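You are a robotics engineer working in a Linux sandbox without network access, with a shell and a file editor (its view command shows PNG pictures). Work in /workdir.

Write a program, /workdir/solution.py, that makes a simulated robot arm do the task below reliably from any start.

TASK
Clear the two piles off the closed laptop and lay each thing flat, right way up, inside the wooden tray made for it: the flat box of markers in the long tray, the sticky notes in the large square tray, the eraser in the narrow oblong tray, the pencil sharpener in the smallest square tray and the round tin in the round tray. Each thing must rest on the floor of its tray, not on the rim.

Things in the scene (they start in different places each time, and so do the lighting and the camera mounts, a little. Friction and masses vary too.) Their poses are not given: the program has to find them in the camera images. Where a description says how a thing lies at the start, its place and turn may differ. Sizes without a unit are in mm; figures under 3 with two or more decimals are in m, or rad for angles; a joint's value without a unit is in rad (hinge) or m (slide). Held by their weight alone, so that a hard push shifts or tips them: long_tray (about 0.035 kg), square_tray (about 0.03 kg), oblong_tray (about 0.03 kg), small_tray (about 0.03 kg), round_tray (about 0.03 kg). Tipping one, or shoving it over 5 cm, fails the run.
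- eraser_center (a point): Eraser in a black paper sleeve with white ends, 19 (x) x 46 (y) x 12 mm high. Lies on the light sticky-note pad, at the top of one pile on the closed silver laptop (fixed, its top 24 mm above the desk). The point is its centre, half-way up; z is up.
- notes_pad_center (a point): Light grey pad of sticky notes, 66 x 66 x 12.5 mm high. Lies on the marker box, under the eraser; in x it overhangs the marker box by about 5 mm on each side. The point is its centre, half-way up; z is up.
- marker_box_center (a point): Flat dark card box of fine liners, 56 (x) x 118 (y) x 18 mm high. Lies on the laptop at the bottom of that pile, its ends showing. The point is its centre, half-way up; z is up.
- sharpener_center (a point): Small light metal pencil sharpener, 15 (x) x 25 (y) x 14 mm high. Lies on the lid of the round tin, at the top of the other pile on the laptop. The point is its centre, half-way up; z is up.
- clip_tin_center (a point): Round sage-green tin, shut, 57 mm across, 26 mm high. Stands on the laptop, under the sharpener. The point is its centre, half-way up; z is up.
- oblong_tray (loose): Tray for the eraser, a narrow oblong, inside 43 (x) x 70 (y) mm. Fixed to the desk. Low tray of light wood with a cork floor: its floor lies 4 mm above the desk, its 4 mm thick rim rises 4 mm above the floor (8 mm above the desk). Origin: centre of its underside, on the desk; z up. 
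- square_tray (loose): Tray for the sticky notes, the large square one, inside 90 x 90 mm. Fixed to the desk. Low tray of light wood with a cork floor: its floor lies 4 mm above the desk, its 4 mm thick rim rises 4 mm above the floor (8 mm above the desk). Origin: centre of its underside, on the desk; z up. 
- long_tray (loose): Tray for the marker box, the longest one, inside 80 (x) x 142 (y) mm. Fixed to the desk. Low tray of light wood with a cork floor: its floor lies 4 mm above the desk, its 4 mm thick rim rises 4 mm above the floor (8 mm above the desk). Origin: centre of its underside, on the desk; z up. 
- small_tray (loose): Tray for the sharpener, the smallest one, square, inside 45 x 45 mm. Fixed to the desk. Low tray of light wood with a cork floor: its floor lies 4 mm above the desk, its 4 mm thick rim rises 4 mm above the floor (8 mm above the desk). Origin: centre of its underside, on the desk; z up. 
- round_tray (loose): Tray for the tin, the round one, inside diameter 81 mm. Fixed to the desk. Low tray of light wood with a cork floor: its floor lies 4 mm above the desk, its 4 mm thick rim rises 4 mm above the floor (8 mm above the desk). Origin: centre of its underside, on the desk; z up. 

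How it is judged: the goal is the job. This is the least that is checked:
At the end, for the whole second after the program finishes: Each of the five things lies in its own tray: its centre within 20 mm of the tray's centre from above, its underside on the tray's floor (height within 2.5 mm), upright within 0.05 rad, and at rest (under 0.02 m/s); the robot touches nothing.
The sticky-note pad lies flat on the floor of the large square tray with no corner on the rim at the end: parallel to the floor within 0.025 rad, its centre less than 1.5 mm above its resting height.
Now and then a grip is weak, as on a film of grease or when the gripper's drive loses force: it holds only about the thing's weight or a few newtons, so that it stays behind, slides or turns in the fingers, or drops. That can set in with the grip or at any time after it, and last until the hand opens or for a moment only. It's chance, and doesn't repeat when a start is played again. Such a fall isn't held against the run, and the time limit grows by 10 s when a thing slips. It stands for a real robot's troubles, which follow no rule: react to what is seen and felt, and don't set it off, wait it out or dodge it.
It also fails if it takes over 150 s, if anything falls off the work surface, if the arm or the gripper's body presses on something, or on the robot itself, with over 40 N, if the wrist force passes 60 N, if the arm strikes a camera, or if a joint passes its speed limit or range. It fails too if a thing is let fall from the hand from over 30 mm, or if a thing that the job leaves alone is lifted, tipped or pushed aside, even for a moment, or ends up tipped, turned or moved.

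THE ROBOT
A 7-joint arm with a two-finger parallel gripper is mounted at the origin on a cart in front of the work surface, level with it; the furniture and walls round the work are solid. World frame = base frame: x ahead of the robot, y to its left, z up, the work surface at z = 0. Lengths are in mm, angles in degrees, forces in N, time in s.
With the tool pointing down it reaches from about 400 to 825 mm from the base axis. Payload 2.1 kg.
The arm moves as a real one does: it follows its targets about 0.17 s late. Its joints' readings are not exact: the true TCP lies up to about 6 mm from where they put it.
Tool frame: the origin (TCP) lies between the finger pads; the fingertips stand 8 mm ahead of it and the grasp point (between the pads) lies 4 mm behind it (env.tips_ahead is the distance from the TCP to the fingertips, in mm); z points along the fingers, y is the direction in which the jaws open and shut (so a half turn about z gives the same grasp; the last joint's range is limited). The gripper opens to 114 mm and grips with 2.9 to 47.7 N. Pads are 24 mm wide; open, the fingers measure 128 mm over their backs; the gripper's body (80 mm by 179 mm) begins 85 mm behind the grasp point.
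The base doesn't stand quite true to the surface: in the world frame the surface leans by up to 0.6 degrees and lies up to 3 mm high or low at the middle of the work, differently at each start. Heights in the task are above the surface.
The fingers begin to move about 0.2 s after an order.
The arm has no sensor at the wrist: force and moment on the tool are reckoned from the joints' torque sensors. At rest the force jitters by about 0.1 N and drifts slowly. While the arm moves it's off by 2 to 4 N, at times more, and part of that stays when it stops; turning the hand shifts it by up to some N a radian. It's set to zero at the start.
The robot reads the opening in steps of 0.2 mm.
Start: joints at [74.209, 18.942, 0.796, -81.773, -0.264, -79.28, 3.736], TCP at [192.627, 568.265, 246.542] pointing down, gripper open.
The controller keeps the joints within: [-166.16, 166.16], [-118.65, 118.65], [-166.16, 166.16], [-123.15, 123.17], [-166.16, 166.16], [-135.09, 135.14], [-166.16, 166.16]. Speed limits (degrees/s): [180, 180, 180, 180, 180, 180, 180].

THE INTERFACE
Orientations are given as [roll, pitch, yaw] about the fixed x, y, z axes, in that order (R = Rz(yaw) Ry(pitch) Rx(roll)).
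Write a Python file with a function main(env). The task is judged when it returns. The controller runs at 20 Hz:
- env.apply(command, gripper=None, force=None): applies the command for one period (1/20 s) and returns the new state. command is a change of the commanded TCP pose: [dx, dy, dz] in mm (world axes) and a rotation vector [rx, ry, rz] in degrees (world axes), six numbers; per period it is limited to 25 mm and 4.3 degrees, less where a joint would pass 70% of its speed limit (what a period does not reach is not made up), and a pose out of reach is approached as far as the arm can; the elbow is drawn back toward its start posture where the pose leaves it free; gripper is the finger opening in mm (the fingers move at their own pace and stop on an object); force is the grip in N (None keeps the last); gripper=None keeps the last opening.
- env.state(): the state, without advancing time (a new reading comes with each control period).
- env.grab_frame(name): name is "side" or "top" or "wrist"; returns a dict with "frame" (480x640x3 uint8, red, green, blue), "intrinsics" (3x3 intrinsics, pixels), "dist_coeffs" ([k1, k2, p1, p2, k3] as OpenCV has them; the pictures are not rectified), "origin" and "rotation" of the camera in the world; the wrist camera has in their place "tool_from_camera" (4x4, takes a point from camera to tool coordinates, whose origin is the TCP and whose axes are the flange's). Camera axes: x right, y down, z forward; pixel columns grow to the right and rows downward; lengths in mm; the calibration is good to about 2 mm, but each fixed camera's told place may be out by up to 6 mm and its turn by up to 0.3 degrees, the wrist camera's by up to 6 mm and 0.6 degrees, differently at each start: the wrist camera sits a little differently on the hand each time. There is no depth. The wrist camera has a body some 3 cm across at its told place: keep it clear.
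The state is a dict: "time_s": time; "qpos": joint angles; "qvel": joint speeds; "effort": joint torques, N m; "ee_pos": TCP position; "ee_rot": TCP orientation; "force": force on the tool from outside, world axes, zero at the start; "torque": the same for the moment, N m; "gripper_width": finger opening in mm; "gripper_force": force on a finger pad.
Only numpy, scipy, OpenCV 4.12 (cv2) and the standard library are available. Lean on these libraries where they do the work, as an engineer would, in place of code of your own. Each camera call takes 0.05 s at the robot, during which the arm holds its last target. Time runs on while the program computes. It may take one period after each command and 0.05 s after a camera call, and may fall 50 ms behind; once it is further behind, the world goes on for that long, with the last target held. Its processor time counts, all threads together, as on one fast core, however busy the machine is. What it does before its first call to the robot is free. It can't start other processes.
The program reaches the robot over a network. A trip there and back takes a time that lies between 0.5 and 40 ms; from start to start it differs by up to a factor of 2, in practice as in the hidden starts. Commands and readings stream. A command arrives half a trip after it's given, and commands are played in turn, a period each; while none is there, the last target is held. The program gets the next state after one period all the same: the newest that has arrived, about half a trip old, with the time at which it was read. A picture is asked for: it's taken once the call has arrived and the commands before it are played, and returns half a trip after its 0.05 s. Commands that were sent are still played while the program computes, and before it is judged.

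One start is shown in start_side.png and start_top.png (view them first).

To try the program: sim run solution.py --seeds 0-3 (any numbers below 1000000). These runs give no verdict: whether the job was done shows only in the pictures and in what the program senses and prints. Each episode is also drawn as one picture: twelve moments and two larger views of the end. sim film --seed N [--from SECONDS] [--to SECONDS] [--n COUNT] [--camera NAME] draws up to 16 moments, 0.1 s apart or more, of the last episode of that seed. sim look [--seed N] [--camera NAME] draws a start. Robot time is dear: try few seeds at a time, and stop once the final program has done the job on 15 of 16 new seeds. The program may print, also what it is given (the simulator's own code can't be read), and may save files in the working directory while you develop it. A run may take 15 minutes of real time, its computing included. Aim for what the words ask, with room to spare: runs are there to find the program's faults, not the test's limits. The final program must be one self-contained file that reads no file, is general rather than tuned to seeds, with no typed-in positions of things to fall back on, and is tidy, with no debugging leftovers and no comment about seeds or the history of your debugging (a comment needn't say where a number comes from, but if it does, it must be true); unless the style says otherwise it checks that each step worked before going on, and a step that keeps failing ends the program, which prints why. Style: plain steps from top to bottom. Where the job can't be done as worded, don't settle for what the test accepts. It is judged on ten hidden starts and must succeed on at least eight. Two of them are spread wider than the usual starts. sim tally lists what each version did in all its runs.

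View /workdir/start_side.png

View /workdir/start_top.png

```bash
cd /workdir; ls -la; sim --help; sim run --help; sim look --help; sim film --help; nproc; python3 -c "import cv2,scipy,matplotlib;print(cv2.__version__)"
```

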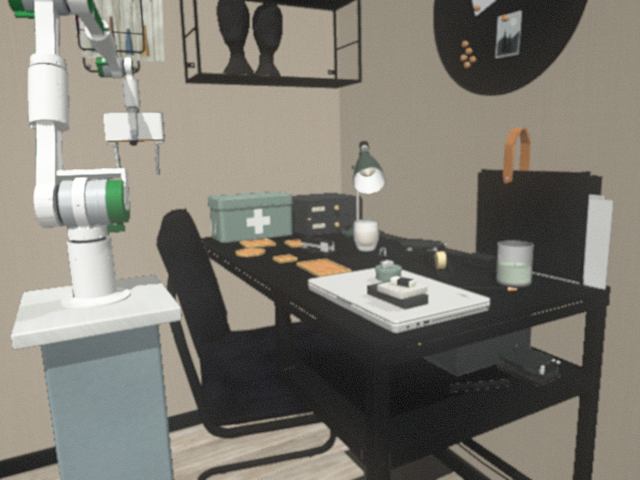

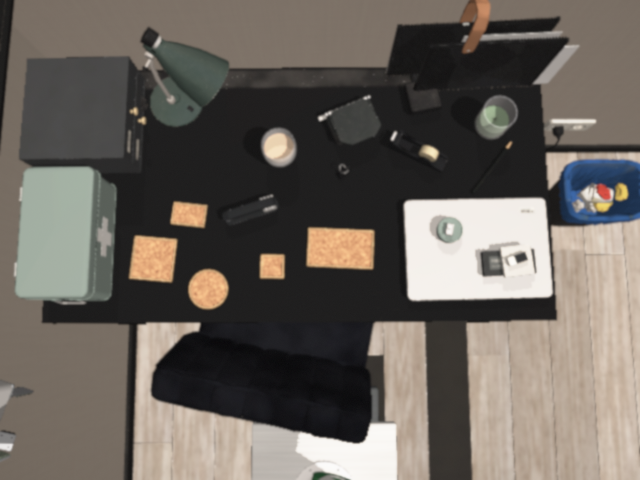

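```text
total 816
drwxr-xr-x  3 agent agent   4096 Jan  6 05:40 .
drwxr-xr-x 23 root  root    4096 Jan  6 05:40 ..
drwxr-xr-x  2 agent agent   4096 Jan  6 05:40 pics
-rw-r--r--  1 agent agent 516445 Jan  1  1970 start_side.png
-rw-r--r--  1 agent agent 299288 Jan  1  1970 start_top.png
usage: sim [-h] {run,look,film,tally} ...

positional arguments:
  {run,look,film,tally}

options:
  -h, --help            show this help message and exit
usage: sim run [-h] [--seeds SEEDS] [--film] program

positional arguments:
  program

options:
  -h, --help     show this help message and exit
  --seeds SEEDS
  --film
usage: sim look [-h] [--seed SEED] [--camera CAMERA]

options:
  -h, --help       show this help message and exit
  --seed SEED
  --camera CAMERA
usage: sim film [-h] [--seed SEED] [--from START] [--to STOP] [--n N]
                [--camera CAMERA]

options:
  -h, --help       show this help message and exit
  --seed SEED
  --from START
  --to STOP
  --n N
  --camera CAMERA
4
Traceback (most recent call last):
  File "<string>", line 1, in <module>
    import cv2,scipy,matplotlib;print(cv2.__version__)
    ^^^^^^^^^^^^^^^^^^^^^^^^^^^
ModuleNotFoundError: No module named 'matplotlib'
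```

```bash
cd /workdir; mkdir -p d; cat > probe.py <<'E'
import numpy as np, cv2, pickle, time
def main(env):
    s=env.state(); print(s, env.tips_ahead, [a for a in dir(env) if not a.startswith('_')])
    out={}
    for n in ("top","side","wrist"):
        f=env.grab_frame(n); out[n]=f
        print(n,{k:np.round(v,3).tolist() for k,v in f.items() if k!='frame'})
    out['s']=s
    pickle.dump(out,open('d/p_%d.pkl'%int(abs(out['top']['origin'][0])*1000),'wb'))
E
sim run probe.py --seeds 0-1; ls d pics; for s in 1 2 3 4; do sim look --seed $s --camera top; done
```

```text
seed 0: ran (1.47 s)
  peaks (forces smoothed over 0.04 s; joint_speed as a share of its limit): {'wrist_N': 0.02, 'joint_speed': 0.0}
  printed:
    {'time_s': 0.0, 'qpos': array([ 7.41620668e+01,  1.91813032e+01,  9.89765499e-01, -8.17785831e+01,
           -5.87054918e-03, -7.90871177e+01,  3.78193226e+00]), 'qvel': array([-0.23034527, -0.10026242, -0.20251337,  0.03141937,  0.13462693,
            0.3358623 ,  0.04472402]), 'effort': array([-2.27082582e-02, -1.93849706e+01, -9.39714734e-01,  1.24940342e+01,
           -4.00866492e-01, -1.85572516e-02,  1.20178008e-02]), 'ee_pos': array([190.25982042, 570.42630938, 243.72838074]), 'ee_rot': array([-1.79684202e+02,  6.53160346e-02,  7.13163814e+01]), 'force': array([0., 0., 0.]), 'torque': array([-0.00172107, -0.00111325, -0.00258876]), 'gripper_force': 0.0, 'gripper_width': 113.62799999999999} 8.0 ['Unreachable', 'apply', 'grab_frame', 'state', 'tips_ahead']
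    top {'intrinsics': [[600.703, 0.0, 316.081], [0.0, 600.703, 233.905], [0.0, 0.0, 1.0]], 'dist_coeffs': [-0.052, 0.0, 0.0, 0.0, 0.0], 'origin': [380.786, 20.302, 1372.219], 'rotation': [-172.255, 0.202, -89.849]}
    side {'intrinsics': [[491.553, 0.0, 322.23], [0.0, 491.553, 241.147], [0.0, 0.0, 1.0]], 'dist_coeffs': [-0.019, 0.0, 0.0, 0.0, 0.0], 'origin': [-65.006, -1144.593, 296.042], 'rotation': [-99.858, 1.483, -28.25]}
    wrist {'intrinsics': [[447.739, 0.0, 317.254], [0.0, 447.739, 239.044], [0.0, 0.0, 1.0]], 'dist_coeffs': [-0.003, 0.0, 0.0, 0.0, 0.0], 'tool_from_camera': [[0.0, -0.969, -0.248, 73.656], [1.0, 0.0, -0.001, -12.481], [0.001, -0.248, 0.969, -170.23], [0.0, 0.0, 0.0, 1.0]]}
seed 1: ran (1.46 s)
  peaks (forces smoothed over 0.04 s; joint_speed as a share of its limit): {'wrist_N': 0.22, 'joint_speed': 0.0}
  printed:
    {'time_s': 0.0, 'qpos': array([ 7.42759595e+01,  1.91806000e+01,  9.92422185e-01, -8.17796900e+01,
           -3.56380756e-03, -7.90875095e+01,  3.80881819e+00]), 'qvel': array([ 0.28521107,  0.01481296,  0.22439762,  0.26926578, -0.2034423 ,
            0.28677492,  0.09088077]), 'effort': array([-2.17203890e-01, -1.91795525e+01, -1.02355838e+00,  1.25408176e+01,
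           -4.18550971e-01, -7.19556676e-05,  2.58963505e-02]), 'ee_pos': array([189.08621938, 570.80707889, 243.72441577]), 'ee_rot': array([-1.79681166e+02,  6.64539004e-02,  7.14054713e+01]), 'force': array([0., 0., 0.]), 'torque': array([ 0.00255461, -0.00584484,  0.00172925]), 'gripper_force': 0.0, 'gripper_width': 113.62799999999999} 8.0 ['Unreachable', 'apply', 'grab_frame', 'state', 'tips_ahead']
    top {'intrinsics': [[600.703, 0.0, 316.081], [0.0, 600.703, 233.905], [0.0, 0.0, 1.0]], 'dist_coeffs': [-0.052, 0.0, 0.0, 0.0, 0.0], 'origin': [391.631, 17.996, 1366.155], 'rotation': [-174.123, -0.3, -91.098]}
    side {'intrinsics': [[491.553, 0.0, 322.23], [0.0, 491.553, 241.147], [0.0, 0.0, 1.0]], 'dist_coeffs': [-0.019, 0.0, 0.0, 0.0, 0.0], 'origin': [-44.775, -1137.758, 328.295], 'rotation': [-102.286, 1.007, -27.733]}
    wrist {'intrinsics': [[447.739, 0.0, 317.254], [0.0, 447.739, 239.044], [0.0, 0.0, 1.0]], 'dist_coeffs': [-0.003, 0.0, 0.0, 0.0, 0.0], 'tool_from_camera': [[0.0, -0.969, -0.248, 73.657], [1.0, 0.0, -0.001, -12.486], [0.001, -0.248, 0.969, -170.227], [0.0, 0.0, 0.0, 1.0]]}
2 run
d:
p_380785.pkl
p_391631.pkl

pics:
picture: /workdir/pics/look_1.png
picture: /workdir/pics/look_2.png
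picture: /workdir/pics/look_3.png
picture: /workdir/pics/look_4.png
```

```bash
cd /workdir; for s in 5 6 7 8 9 10 11 12; do sim look --seed $s --camera top >/dev/null; done; python3 -c "
import cv2,numpy as np,pickle
I=[cv2.imread(f'pics/look_{s}.png') for s in range(1,13)];print(I[0].shape)
I=[i[:360] for i in I]
cv2.imwrite('d/m.png',np.vstack([np.hstack(I[k:k+3]) for k in range(0,12,3)]))
o=pickle.load(open('d/p_380785.pkl','rb'))
cv2.imwrite('d/w.png',np.hstack([o['wrist']['frame'],cv2.resize(o['top']['frame'][180:330,380:580],(640,480),interpolation=cv2.INTER_CUBIC)])[...,::-1])
"
```

View /workdir/d/m.png

View /workdir/d/w.png

```text
(480, 640, 3)
```

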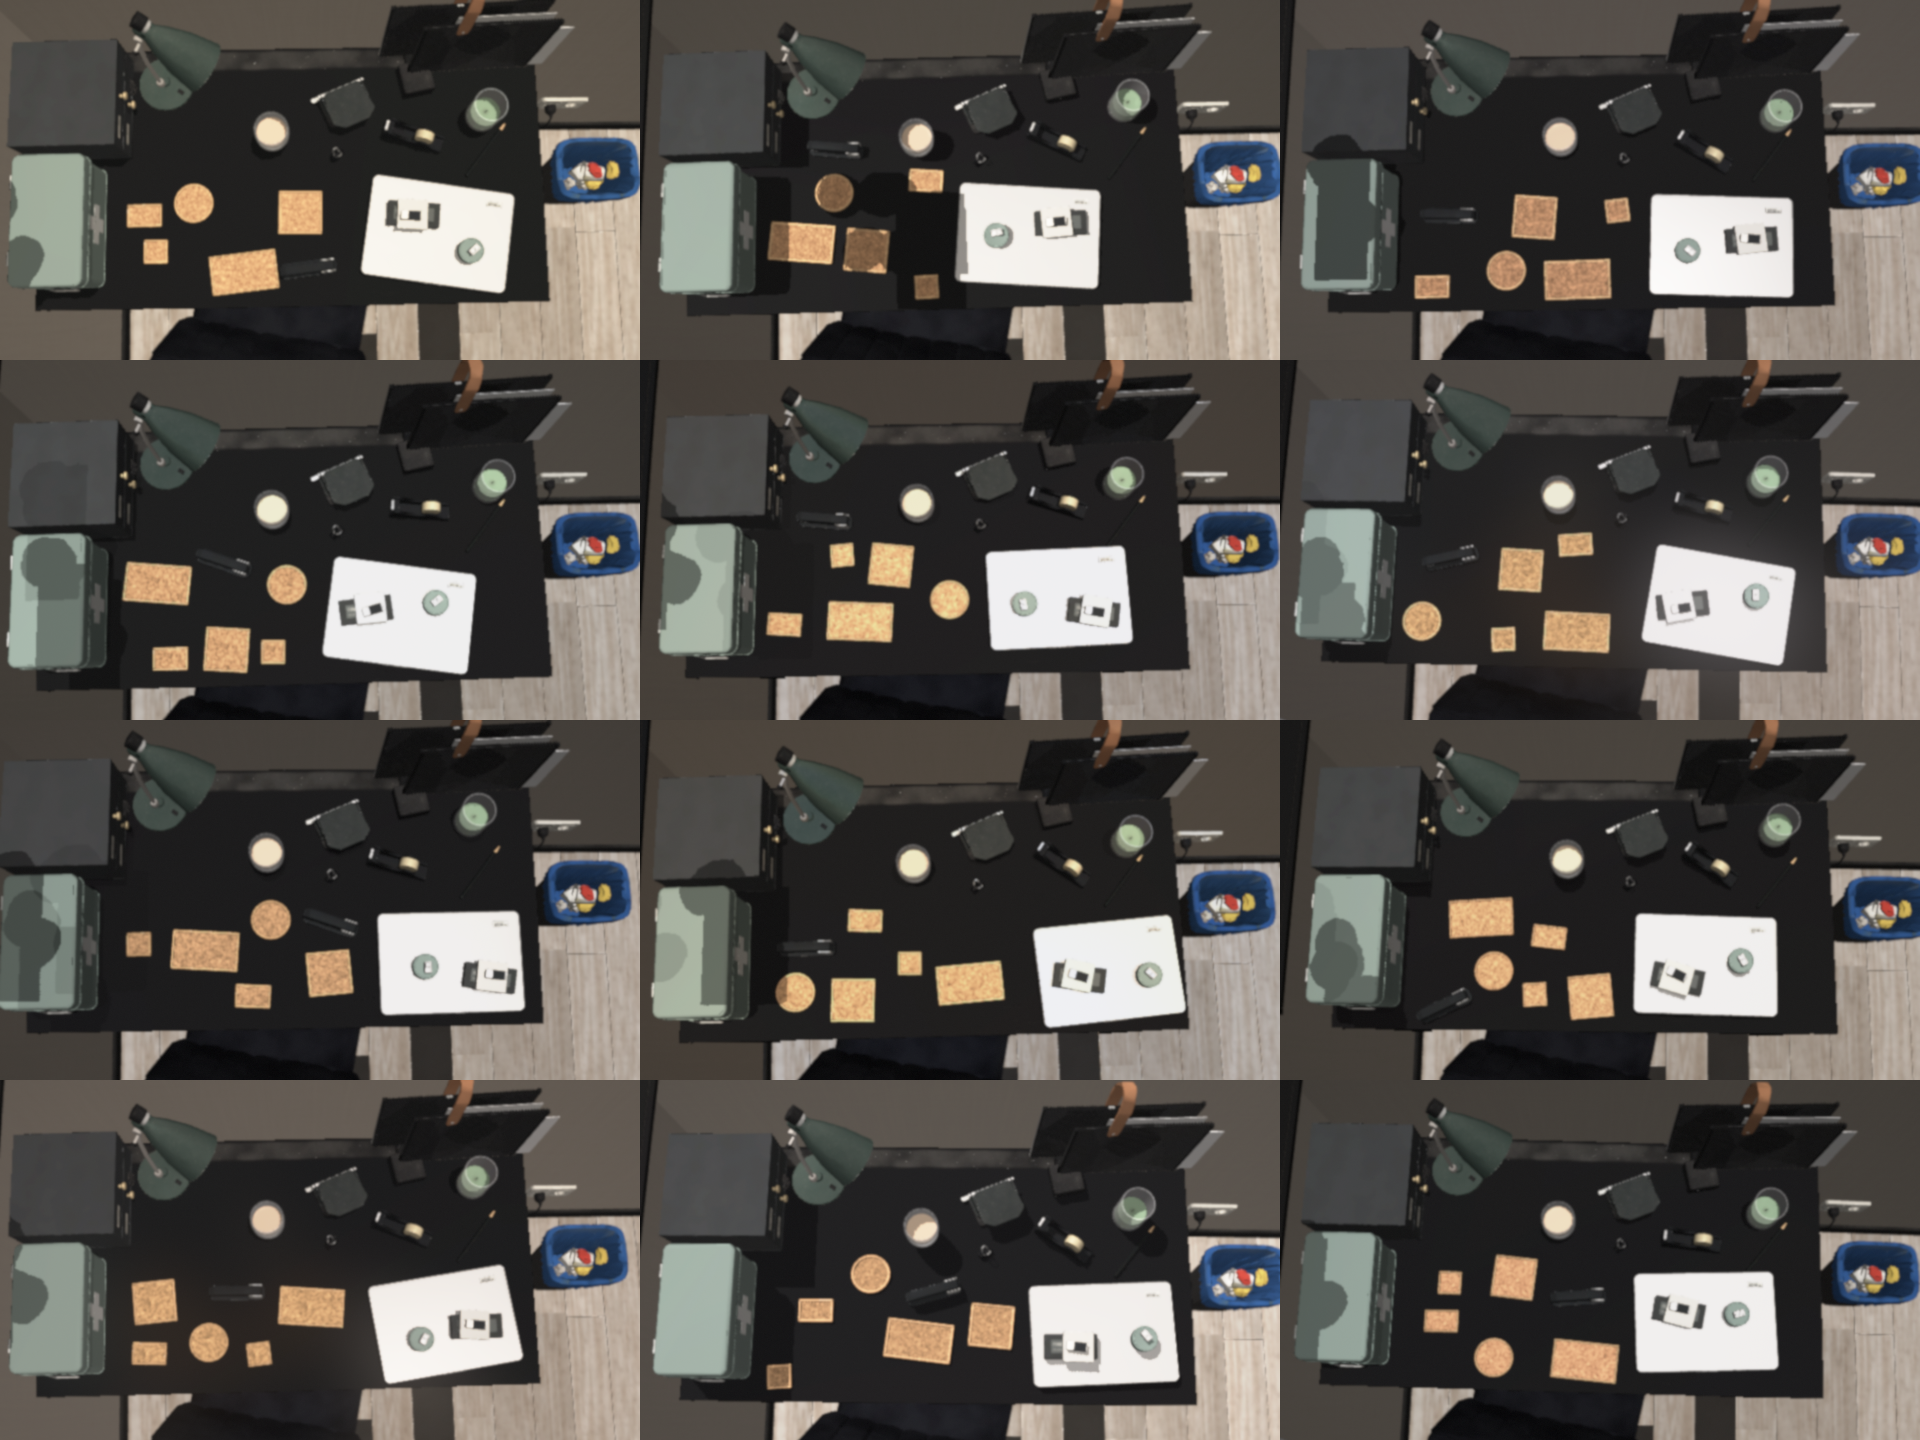

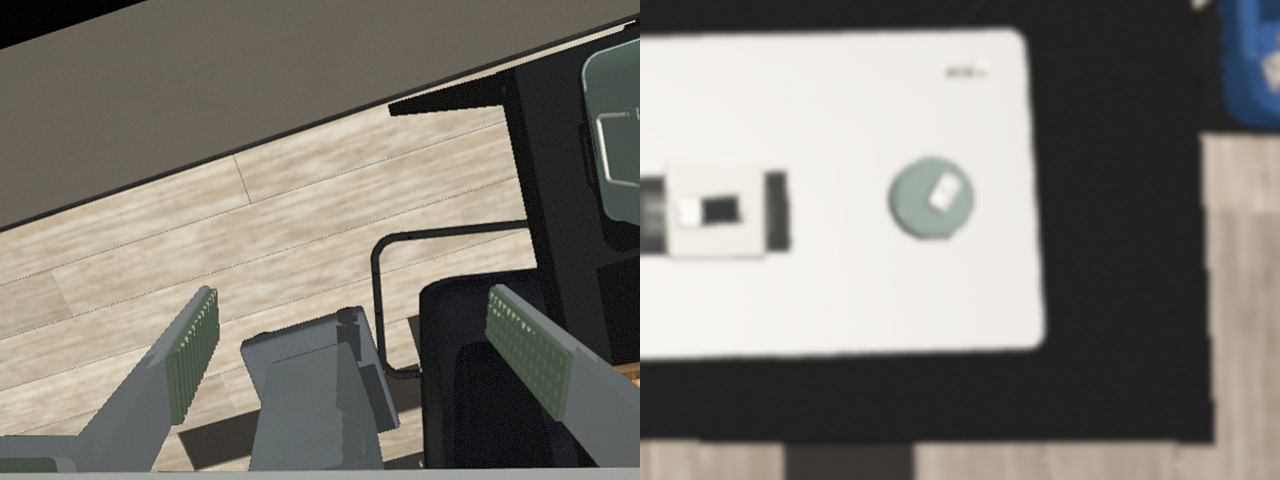

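```bash
cd /workdir; cat > probe.py <<'E'
import numpy as np, cv2, pickle, time
from scipy.spatial.transform import Rotation as Rot
def eul(e): return Rot.from_euler('xyz',e,degrees=True)
def back(f,uv,z):
    n=cv2.undistortPoints(np.float64(uv).reshape(-1,1,2),np.array(f['intrinsics']),np.array(f['dist_coeffs'])).reshape(-1,2)
    d=eul(f['rotation']).apply(np.c_[n,np.ones(len(n))]);o=np.array(f['origin'])
    return o+d*((z-o[2])/d[:,2:])
def main(env):
    out=[]
    def snap(n,tag):
        f=env.grab_frame(n);out.append((tag,f,env.state()));return f
    def hold(n,**k):
        for _ in range(n): s=env.apply([0]*6,**k)
        return s
    def move(p,yaw,v=300):
        s=env.state();d=np.array(p)-s['ee_pos'];r=(eul([180,0,yaw])*eul(s['ee_rot']).inv()).as_rotvec(degrees=True)
        n=int(max(np.linalg.norm(d)/v*1.57,np.linalg.norm(r)/80*1.57,.5)*20)
        for w in np.diff((1-np.cos(np.linspace(0,np.pi,n+1)))/2): env.apply(np.r_[d,r]*w)
        e=[np.round(hold(2)['ee_pos']-p,1).tolist() for _ in range(6)];s=env.state()
        print(round(s['time_s'],1),np.round(p),e,s['ee_rot'].round(2),s['qpos'].round(),s['force'].round(1))
    f=snap('top','top');snap('side','side');snap('wrist','start')
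    im=f['frame'];g=im.min(2)
    n,l,st,c=cv2.connectedComponentsWithStats(((g>190)&(np.arange(480)[:,None]<310)&(np.arange(640)<560)).astype('u1'))
    k=1+st[1:,4].argmax();m=(l==k).astype('u1');h=np.zeros_like(m);cv2.fillConvexPoly(h,cv2.convexHull(cv2.findNonZero(m)),1)
    L=back(f,c[k],24)[0]
    i=im.astype(int);h=cv2.erode(h,np.ones((5,5)))>0
    A=back(f,np.argwhere(h&(im.max(2)<80)).mean(0)[::-1],45)[0]
    B=back(f,np.argwhere(h&(i[...,1]-i[...,0]>8)).mean(0)[::-1],50)[0]
    n,l,st,c=cv2.connectedComponentsWithStats((i[...,0]>i[...,2]*1.4+5).astype('u1'))
    T=[back(f,c[k],8)[0] for k in range(1,n) if st[k,4]>350 and 160<c[k,1]<320 and c[k,0]<420]
    T.sort(key=lambda t:t[1])
    move([480,200,260],-10)
    move([L[0],L[1],200],-90);snap('wrist','lap')
    for P,t in((A,'A'),(B,'B')):
        for z in (140,90):
            move([P[0],P[1]+25,z],-90);snap('wrist',t+str(z))
    snap('top','top2');snap('side','side2')
    for w in (80,50,20,0):
        print([round(hold(1,gripper=w,force=15)['gripper_width'],1) for _ in range(20)]);snap('wrist','w%d'%w)
    P=B+np.array([65*np.sign(L[0]-B[0]),0,0])
    move([P[0],P[1],90],-90);move([P[0],P[1],50],-90)
    f0=env.state()['force'][2];log=[]
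    for k in range(70):
        s=env.apply([0,0,-.5,0,0,0]);log.append((round(s['ee_pos'][2],1),round(s['force'][2]-f0,1)))
        if s['force'][2]-f0>7:break
    for k in range(14):
        s=env.apply([0,0,.5*(k>5),0,0,0]);log.append((round(s['ee_pos'][2],1),round(s['force'][2]-f0,1)))
    print(np.array(log).tolist());snap('wrist','touch')
    move([P[0],P[1],130],-90);hold(1,gripper=114)
    for t in T:
        move([t[0],t[1],130],-90);snap('wrist','tray')
    snap('top','top3');snap('side','side3')
    pickle.dump(out,open('d/q_%d.pkl'%int(f['origin'][0]*1000),'wb'))
E
sim run probe.py --seeds 1-2; ls d pics
```

```text
seed 1: ran (31.58 s)
  peaks (forces smoothed over 0.04 s; joint_speed as a share of its limit): {'wrist_N': 12.0, 'joint_speed': 0.24}
  printed:
    3.2 [480 200 260] [[2.4, -1.9, 2.7], [3.2, -2.3, 2.5], [3.7, -2.0, 2.0], [4.2, -1.6, 1.9], [4.6, -1.1, 2.8], [4.4, -0.7, 3.4]] [ 1.7973e+02 -1.7000e-01 -1.0000e+01] [ 40.  12. -16. -89.   3. -79.  34.] [-7.8  1.5 -0.4]
    6.3 [ 524. -267.  200.] [[-2.5, -0.5, -0.2], [-1.7, -1.4, -1.0], [-1.0, -1.4, -2.2], [0.0, -1.6, -1.6], [0.8, -2.1, -0.4], [0.4, -2.0, -0.2]] [-1.7999e+02  5.0000e-02 -9.0090e+01] [-10.  23. -19. -85.   8. -74.  61.] [-9.9  9.6 -0.4]
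    7.5 [ 566. -175.  140.] [[-3.2, -4.0, 6.0], [-1.7, -1.0, 2.7], [-1.1, 0.6, 1.2], [-1.0, 0.6, 0.2], [-1.1, 0.4, -0.8], [-1.2, 0.2, -1.7]] [ 1.798e+02  4.000e-02 -9.001e+01] [ -6.  24. -11. -90.   5. -66.  73.] [-9.6  8.5  1.3]
    8.7 [ 566. -175.   90.] [[-0.5, 0.3, 6.4], [-0.1, 0.0, 3.4], [0.2, -0.1, 2.4], [0.2, -0.1, 1.7], [0.1, -0.0, 1.1], [0.0, 0.0, 0.5]] [-1.7994e+02  1.0000e-02 -9.0010e+01] [ -8.  26.  -7. -94.   4. -61.  74.] [-9.1  8.9  1.2]
    10.1 [ 484. -304.  140.] [[0.5, 4.1, -2.2], [-1.2, 0.4, -0.1], [-0.7, 0.2, 0.6], [-0.1, 0.4, 0.9], [0.3, 0.4, 1.2], [0.6, 0.3, 1.5]] [-1.7985e+02 -1.0000e-02 -8.9910e+01] [-23.  21.  -7. -94.   3. -65.  59.] [-9.1  8.9 -0.1]
    11.3 [ 484. -304.   90.] [[-0.5, -0.1, 4.8], [-0.4, -0.1, 1.5], [-0.3, -0.3, 0.5], [-0.3, -0.3, 0.1], [-0.4, -0.3, -0.3], [-0.5, -0.2, -0.6]] [ 1.7995e+02  2.0000e-02 -9.0080e+01] [-24.  23.  -5. -97.   2. -59.  60.] [-7.7  8.7  0.3]
    [113.6, 113.6, 113.6, 113.6, 110.6, 105.3, 98.9, 92.4, 85.7, 82.0, 80.8, 80.2, 80.2, 80.0, 80.0, 80.0, 80.0, 80.0, 80.0, 80.0]
    [80.0, 80.0, 80.0, 80.0, 77.1, 71.6, 65.3, 58.8, 53.2, 51.2, 50.4, 50.2, 50.0, 50.0, 50.0, 50.0, 50.0, 50.0, 50.0, 50.0]
    [50.0, 50.0, 50.0, 50.0, 47.1, 41.6, 35.3, 28.8, 23.3, 21.2, 20.4, 20.2, 20.0, 20.0, 20.0, 20.0, 20.0, 20.0, 20.0, 20.0]
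    [20.0, 20.0, 20.0, 20.0, 17.1, 11.6, 5.5, 1.8, 0.6, 0.4, 0.4, 0.4, 0.4, 0.4, 0.4, 0.4, 0.4, 0.4, 0.4, 0.4]
    16.8 [ 549. -329.   90.] [[-4.9, 2.2, 0.7], [-1.6, 0.7, 0.5], [-0.5, 0.1, 0.4], [-0.1, -0.1, 0.3], [-0.0, -0.1, 0.2], [-0.0, -0.1, 0.1]] [-1.7997e+02 -2.0000e-02 -9.0010e+01] [-28.  30.   0. -87.  -0. -63.  62.] [-9.7  9.1  0.7]
    17.9 [ 549. -329.   50.] [[-0.7, 0.5, 3.4], [-1.0, 0.5, 1.1], [-0.5, 0.3, 0.5], [-0.2, 0.2, 0.3], [-0.1, 0.1, 0.1], [-0.1, 0.1, 0.1]] [ 1.7995e+02  3.0000e-02 -8.9990e+01] [-28.  32.   0. -89.  -0. -59.  63.] [-8.1  9.6  0.7]
    [[50.0, -0.2], [50.0, 0.0], [49.7, 0.2], [49.4, -0.1], [48.9, -0.0], [48.4, 0.2], [47.9, 0.6], [47.5, 0.6], [47.0, 0.4], [46.5, 0.7], [46.0, 0.6], [45.5, 0.5], [45.0, 0.5], [44.5, 0.3], [44.0, 0.0], [43.5, 0.3], [43.0, 0.3], [42.5, -0.0], [42.0, -0.4], [41.5, 0.1], [41.0, 0.3], [40.5, -0.1], [40.0, 0.2], [39.5, -0.2], [39.0, -0.1], [38.5, 0.1], [38.0, 0.5], [37.5, 0.7], [37.0, -0.2], [36.5, -0.1], [36.0, -0.3], [35.5, -0.1], [35.0, 0.3], [34.5, -0.2], [34.0, 0.1], [33.5, 0.1], [33.0, 0.2], [32.8, 2.6], [32.8, 3.5], [32.8, 5.5], [32.7, 7.5], [32.7, 9.2], [32.7, 9.9], [32.7, 10.4], [32.7, 10.5], [32.7, 10.7], [32.7, 11.2], [32.7, 11.0], [32.7, 10.8], [32.7, 10.9], [32.6, 10.9], [32.7, 10.7], [32.7, 10.4], [32.7, 10.1], [32.7, 9.9]]
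    21.8 [ 549. -329.  130.] [[0.2, -0.6, -11.9], [-0.4, -0.0, -5.0], [-0.7, 0.3, -2.5], [-0.6, 0.3, -1.2], [-0.4, 0.2, -0.4], [-0.2, 0.2, 0.1]] [-1.7998e+02  1.0000e-01 -8.9910e+01] [-28.  28.   1. -85.  -0. -68.  63.] [-8.3  9.  -0.2]
    24.4 [582.  45. 130.] [[-1.4, -1.1, 1.0], [-0.7, 0.1, 0.7], [-0.3, -0.3, 0.6], [-0.1, -0.5, 0.5], [0.0, -0.5, 0.5], [0.1, -0.4, 0.4]] [-1.7999e+02 -4.0000e-02 -9.0050e+01] [  4.  21.   5. -95.  -2. -65. 100.] [-8.9  8.5 -0.3]
    26.0 [448. 174. 130.] [[3.8, -1.6, 0.4], [1.0, 1.1, 0.2], [0.3, 0.8, 0.0], [0.1, 0.3, 0.1], [-0.1, -0.0, 0.1], [-0.4, -0.2, 0.1]] [-179.99   -0.    -90.  ] [  22.   10.    4. -109.   -1.  -61.  116.] [-6.8  9.4 -0.3]
    27.6 [608. 288. 130.] [[-2.3, -2.9, -0.7], [0.1, -0.8, -0.5], [0.6, 0.7, -0.2], [0.3, 1.4, -0.0], [-0.4, 0.8, -0.0], [-0.9, 0.0, -0.1]] [ 1.7977e+02 -1.2000e-01 -8.9930e+01] [ 25.  31.   6. -80.  -3. -70. 121.] [-8.2  8.8 -0.2]
    29.0 [498. 374. 130.] [[4.9, -0.5, -0.3], [1.2, 2.0, -0.3], [1.1, 1.2, -0.3], [1.4, 0.4, -0.2], [1.5, 0.0, -0.2], [1.4, -0.1, -0.1]] [-1.7984e+02  9.0000e-02 -9.0080e+01] [ 37.  25.   5. -88.  -2. -66. 132.] [-7.6  9.3 -1.3]
    30.1 [582. 401. 130.] [[-5.7, -3.0, 1.0], [-1.1, -1.7, 0.8], [-0.4, 0.0, 0.8], [-0.7, 1.0, 0.6], [-1.9, 1.1, 0.4], [-1.6, 0.2, 0.2]] [ 1.7983e+02 -1.2000e-01 -8.9880e+01] [ 34.  35.   5. -73.  -3. -72. 130.] [-9.4  8.5  0.6]
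seed 2: ran (30.75 s)
  peaks (forces smoothed over 0.04 s; joint_speed as a share of its limit): {'wrist_N': 10.41, 'joint_speed': 0.27}
  printed:
    3.2 [480 200 260] [[0.7, -1.4, 0.2], [1.8, -1.8, 0.0], [2.3, -1.6, -0.4], [2.9, -1.2, -0.6], [3.3, -0.8, 0.2], [3.3, -0.5, 0.9]] [ 1.7971e+02  9.0000e-02 -9.9500e+00] [ 40.  13. -16. -89.   3. -79.  34.] [-2.4 -2.3 -0. ]
    5.7 [ 537. -157.  200.] [[-3.3, 0.2, 0.1], [-2.0, -1.1, -0.6], [-1.1, -1.2, -1.7], [-0.0, -0.8, -1.6], [1.2, -0.0, -0.5], [0.9, -0.3, -0.2]] [-1.7996e+02  4.0000e-02 -8.9910e+01] [  3.  20. -20. -89.   7. -72.  72.] [-4.5  0.5  0.6]
    6.9 [ 563. -224.  140.] [[-7.3, 3.1, 5.3], [-4.2, -0.1, 1.4], [-2.5, -0.9, 0.4], [-1.6, -0.6, -0.3], [-0.6, 0.0, -1.0], [0.5, 1.1, -1.4]] [ 1.799e+02  6.000e-02 -8.988e+01] [ -8.  26. -13. -87.   6. -67.  67.] [-3.9  1.1  0.5]
    8.0 [ 563. -224.   90.] [[-2.4, -1.1, 5.9], [-2.3, -1.3, 2.4], [-2.1, -1.5, 1.2], [-2.2, -1.4, 0.2], [-2.3, -1.3, -0.7], [-2.5, -1.3, -1.4]] [ 1.7981e+02  6.0000e-02 -9.0220e+01] [-12.  28.  -9. -91.   5. -61.  68.] [-3.7  0.3  0.5]
    9.7 [537. -51. 140.] [[0.6, -4.1, 0.8], [0.1, -1.3, 1.6], [-0.2, -0.8, 1.7], [-0.2, -0.1, 1.7], [-0.1, 0.5, 1.7], [0.1, 0.6, 1.7]] [-1.7989e+02 -4.0000e-02 -8.9930e+01] [  2.  17.  -4. -99.   1. -64.  87.] [-4.6 -0.9  0.2]
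    10.8 [537. -51.  90.] [[-0.2, -0.6, 5.3], [0.0, -0.7, 1.8], [0.3, -0.6, 0.8], [0.4, -0.5, 0.4], [0.3, -0.4, 0.3], [0.3, -0.4, 0.2]] [-1.7993e+02  3.0000e-02 -9.0050e+01] [   1.   20.   -4. -102.    1.  -58.   87.] [-3.8  0.5  0.4]
    [113.6, 113.6, 113.6, 113.6, 111.4, 106.3, 100.0, 93.4, 86.7, 82.4, 80.8, 80.4, 80.2, 80.0, 80.0, 80.0, 80.0, 80.0, 80.0, 80.0]
    [80.0, 80.0, 80.0, 80.0, 77.7, 72.6, 66.5, 60.0, 53.9, 51.4, 50.4, 50.2, 50.0, 50.0, 50.0, 50.0, 50.0, 50.0, 50.0, 50.0]
    [50.0, 50.0, 50.0, 50.0, 47.7, 42.6, 36.5, 30.0, 23.9, 21.4, 20.4, 20.2, 20.0, 20.0, 20.0, 20.0, 20.0, 20.0, 20.0, 20.0]
    [20.0, 20.0, 20.0, 20.0, 17.7, 12.6, 6.5, 2.2, 0.8, 0.4, 0.4, 0.4, 0.4, 0.4, 0.4, 0.4, 0.4, 0.4, 0.4, 0.4]
    16.3 [602. -76.  90.] [[-5.6, 1.1, 0.6], [-2.1, -1.5, 0.4], [-0.6, -0.7, 0.3], [-0.0, 0.4, 0.2], [0.3, 1.9, 0.1], [0.2, 1.2, 0.1]] [-179.96   -0.    -89.87] [ -3.  26.  -1. -92.   1. -61.  86.] [-3.9  0.6  0.2]
    17.4 [602. -76.  50.] [[0.3, -1.2, 3.8], [0.1, -1.3, 1.2], [0.1, -1.3, 0.5], [0.1, -1.3, 0.3], [-0.0, -1.3, 0.1], [-0.1, -1.2, 0.1]] [179.98  -0.   -90.13] [ -3.  29.  -1. -94.   0. -57.  86.] [-4.1  0.6 -0.3]
    [[50.0, -0.3], [50.0, -0.3], [49.8, 0.1], [49.4, -0.0], [49.0, -0.1], [48.5, 0.3], [48.0, 0.6], [47.5, 0.6], [47.1, 0.5], [46.6, 0.5], [46.0, 0.8], [45.6, 1.0], [45.1, 1.4], [44.6, 1.3], [44.1, 1.6], [43.6, 2.1], [43.1, 2.1], [42.6, 1.7], [42.1, 2.2], [41.6, 2.1], [41.1, 1.7], [40.6, 1.2], [40.1, 1.3], [39.6, 0.9], [39.1, 1.2], [38.6, 1.0], [38.1, 1.2], [37.6, 1.5], [37.1, 1.0], [36.6, 1.4], [36.1, 1.1], [35.6, 1.1], [35.1, 0.8], [34.6, 0.7], [34.1, 0.3], [33.6, 0.7], [33.1, 1.1], [32.6, 0.9], [32.1, 0.6], [31.6, 3.8], [31.6, 2.7], [31.6, 5.9], [31.5, 7.4], [31.5, 8.7], [31.5, 9.7], [31.5, 10.2], [31.5, 10.5], [31.5, 10.5], [31.5, 10.8], [31.5, 10.6], [31.5, 10.7], [31.5, 10.9], [31.5, 10.7], [31.5, 10.4], [31.5, 10.2], [31.5, 9.7], [31.5, 9.5]]
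    21.4 [602. -76. 130.] [[-0.7, -0.3, -12.6], [-0.9, 0.0, -5.2], [-0.9, 0.1, -2.4], [-0.7, 0.0, -1.0], [-0.5, 0.0, -0.3], [-0.3, 0.0, 0.2]] [-1.7998e+02  3.0000e-02 -9.0010e+01] [ -4.  24.  -0. -90.   0. -66.  86.] [-4.   1.1 -1.6]
    23.0 [680.  82. 130.] [[-2.0, -2.6, 1.7], [-0.4, -0.2, 1.2], [0.1, 0.6, 0.9], [0.3, 0.6, 0.7], [0.4, -0.0, 0.7], [0.4, -0.3, 0.6]] [-1.7993e+02 -2.0000e-02 -9.0010e+01] [  7.  32.   4. -77.  -2. -71. 101.] [-4.5  0.3  0.1]
    24.9 [430.  86. 130.] [[4.3, 0.2, 0.6], [1.3, 0.2, 0.2], [0.3, 0.2, 0.0], [0.0, 0.2, -0.1], [-0.1, 0.2, -0.1], [-0.2, 0.2, -0.1]] [ 1.7996e+02  1.0000e-02 -8.9990e+01] [  18.    6.   -2. -114.    0.  -60.  106.] [-2.8 -0.   0.8]
    26.5 [518. 223. 130.] [[-3.3, -2.9, -0.3], [-1.2, 0.1, -0.2], [-0.6, 1.4, -0.1], [-0.0, 0.8, 0.0], [0.2, 0.4, 0.1], [0.2, 0.1, 0.0]] [-1.7995e+02  1.0000e-02 -8.9980e+01] [ 25.  19.   2. -97.  -1. -64. 118.] [-4.8 -0.3 -1. ]
    27.9 [657. 299. 130.] [[-6.2, -2.3, -0.8], [-2.2, -0.2, -0.6], [-0.8, 0.3, -0.2], [-0.3, 0.3, 0.1], [-0.2, 0.2, 0.2], [-0.1, 0.2, 0.1]] [-1.7999e+02 -1.0000e-02 -8.9960e+01] [ 24.  37.   5. -70.  -3. -73. 119.] [-4.4  0.5 -0. ]
    29.3 [541. 376. 130.] [[4.7, -2.1, -0.6], [1.3, -0.8, -0.4], [0.7, -1.2, -0.4], [0.6, -1.3, -0.3], [0.5, -1.2, -0.3], [0.3, -0.9, -0.2]] [ 1.7995e+02 -3.0000e-02 -9.0080e+01] [ 35.  29.   4. -82.  -2. -69. 129.] [-3.6  0.4 -0.2]
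seed 1 drawn, picture: /workdir/pics/film_4_1.png
seed 2 drawn, picture: /workdir/pics/film_4_2.png
2 run
d:
m.png
p_380785.pkl
p_391631.pkl
q_364144.pkl
q_391631.pkl
w.png

pics:
film_4_1.png
film_4_2.png
look_1.png
look_10.png
look_11.png
look_12.png
look_2.png
look_3.png
look_4.png
look_5.png
look_6.png
look_7.png
look_8.png
look_9.png
```

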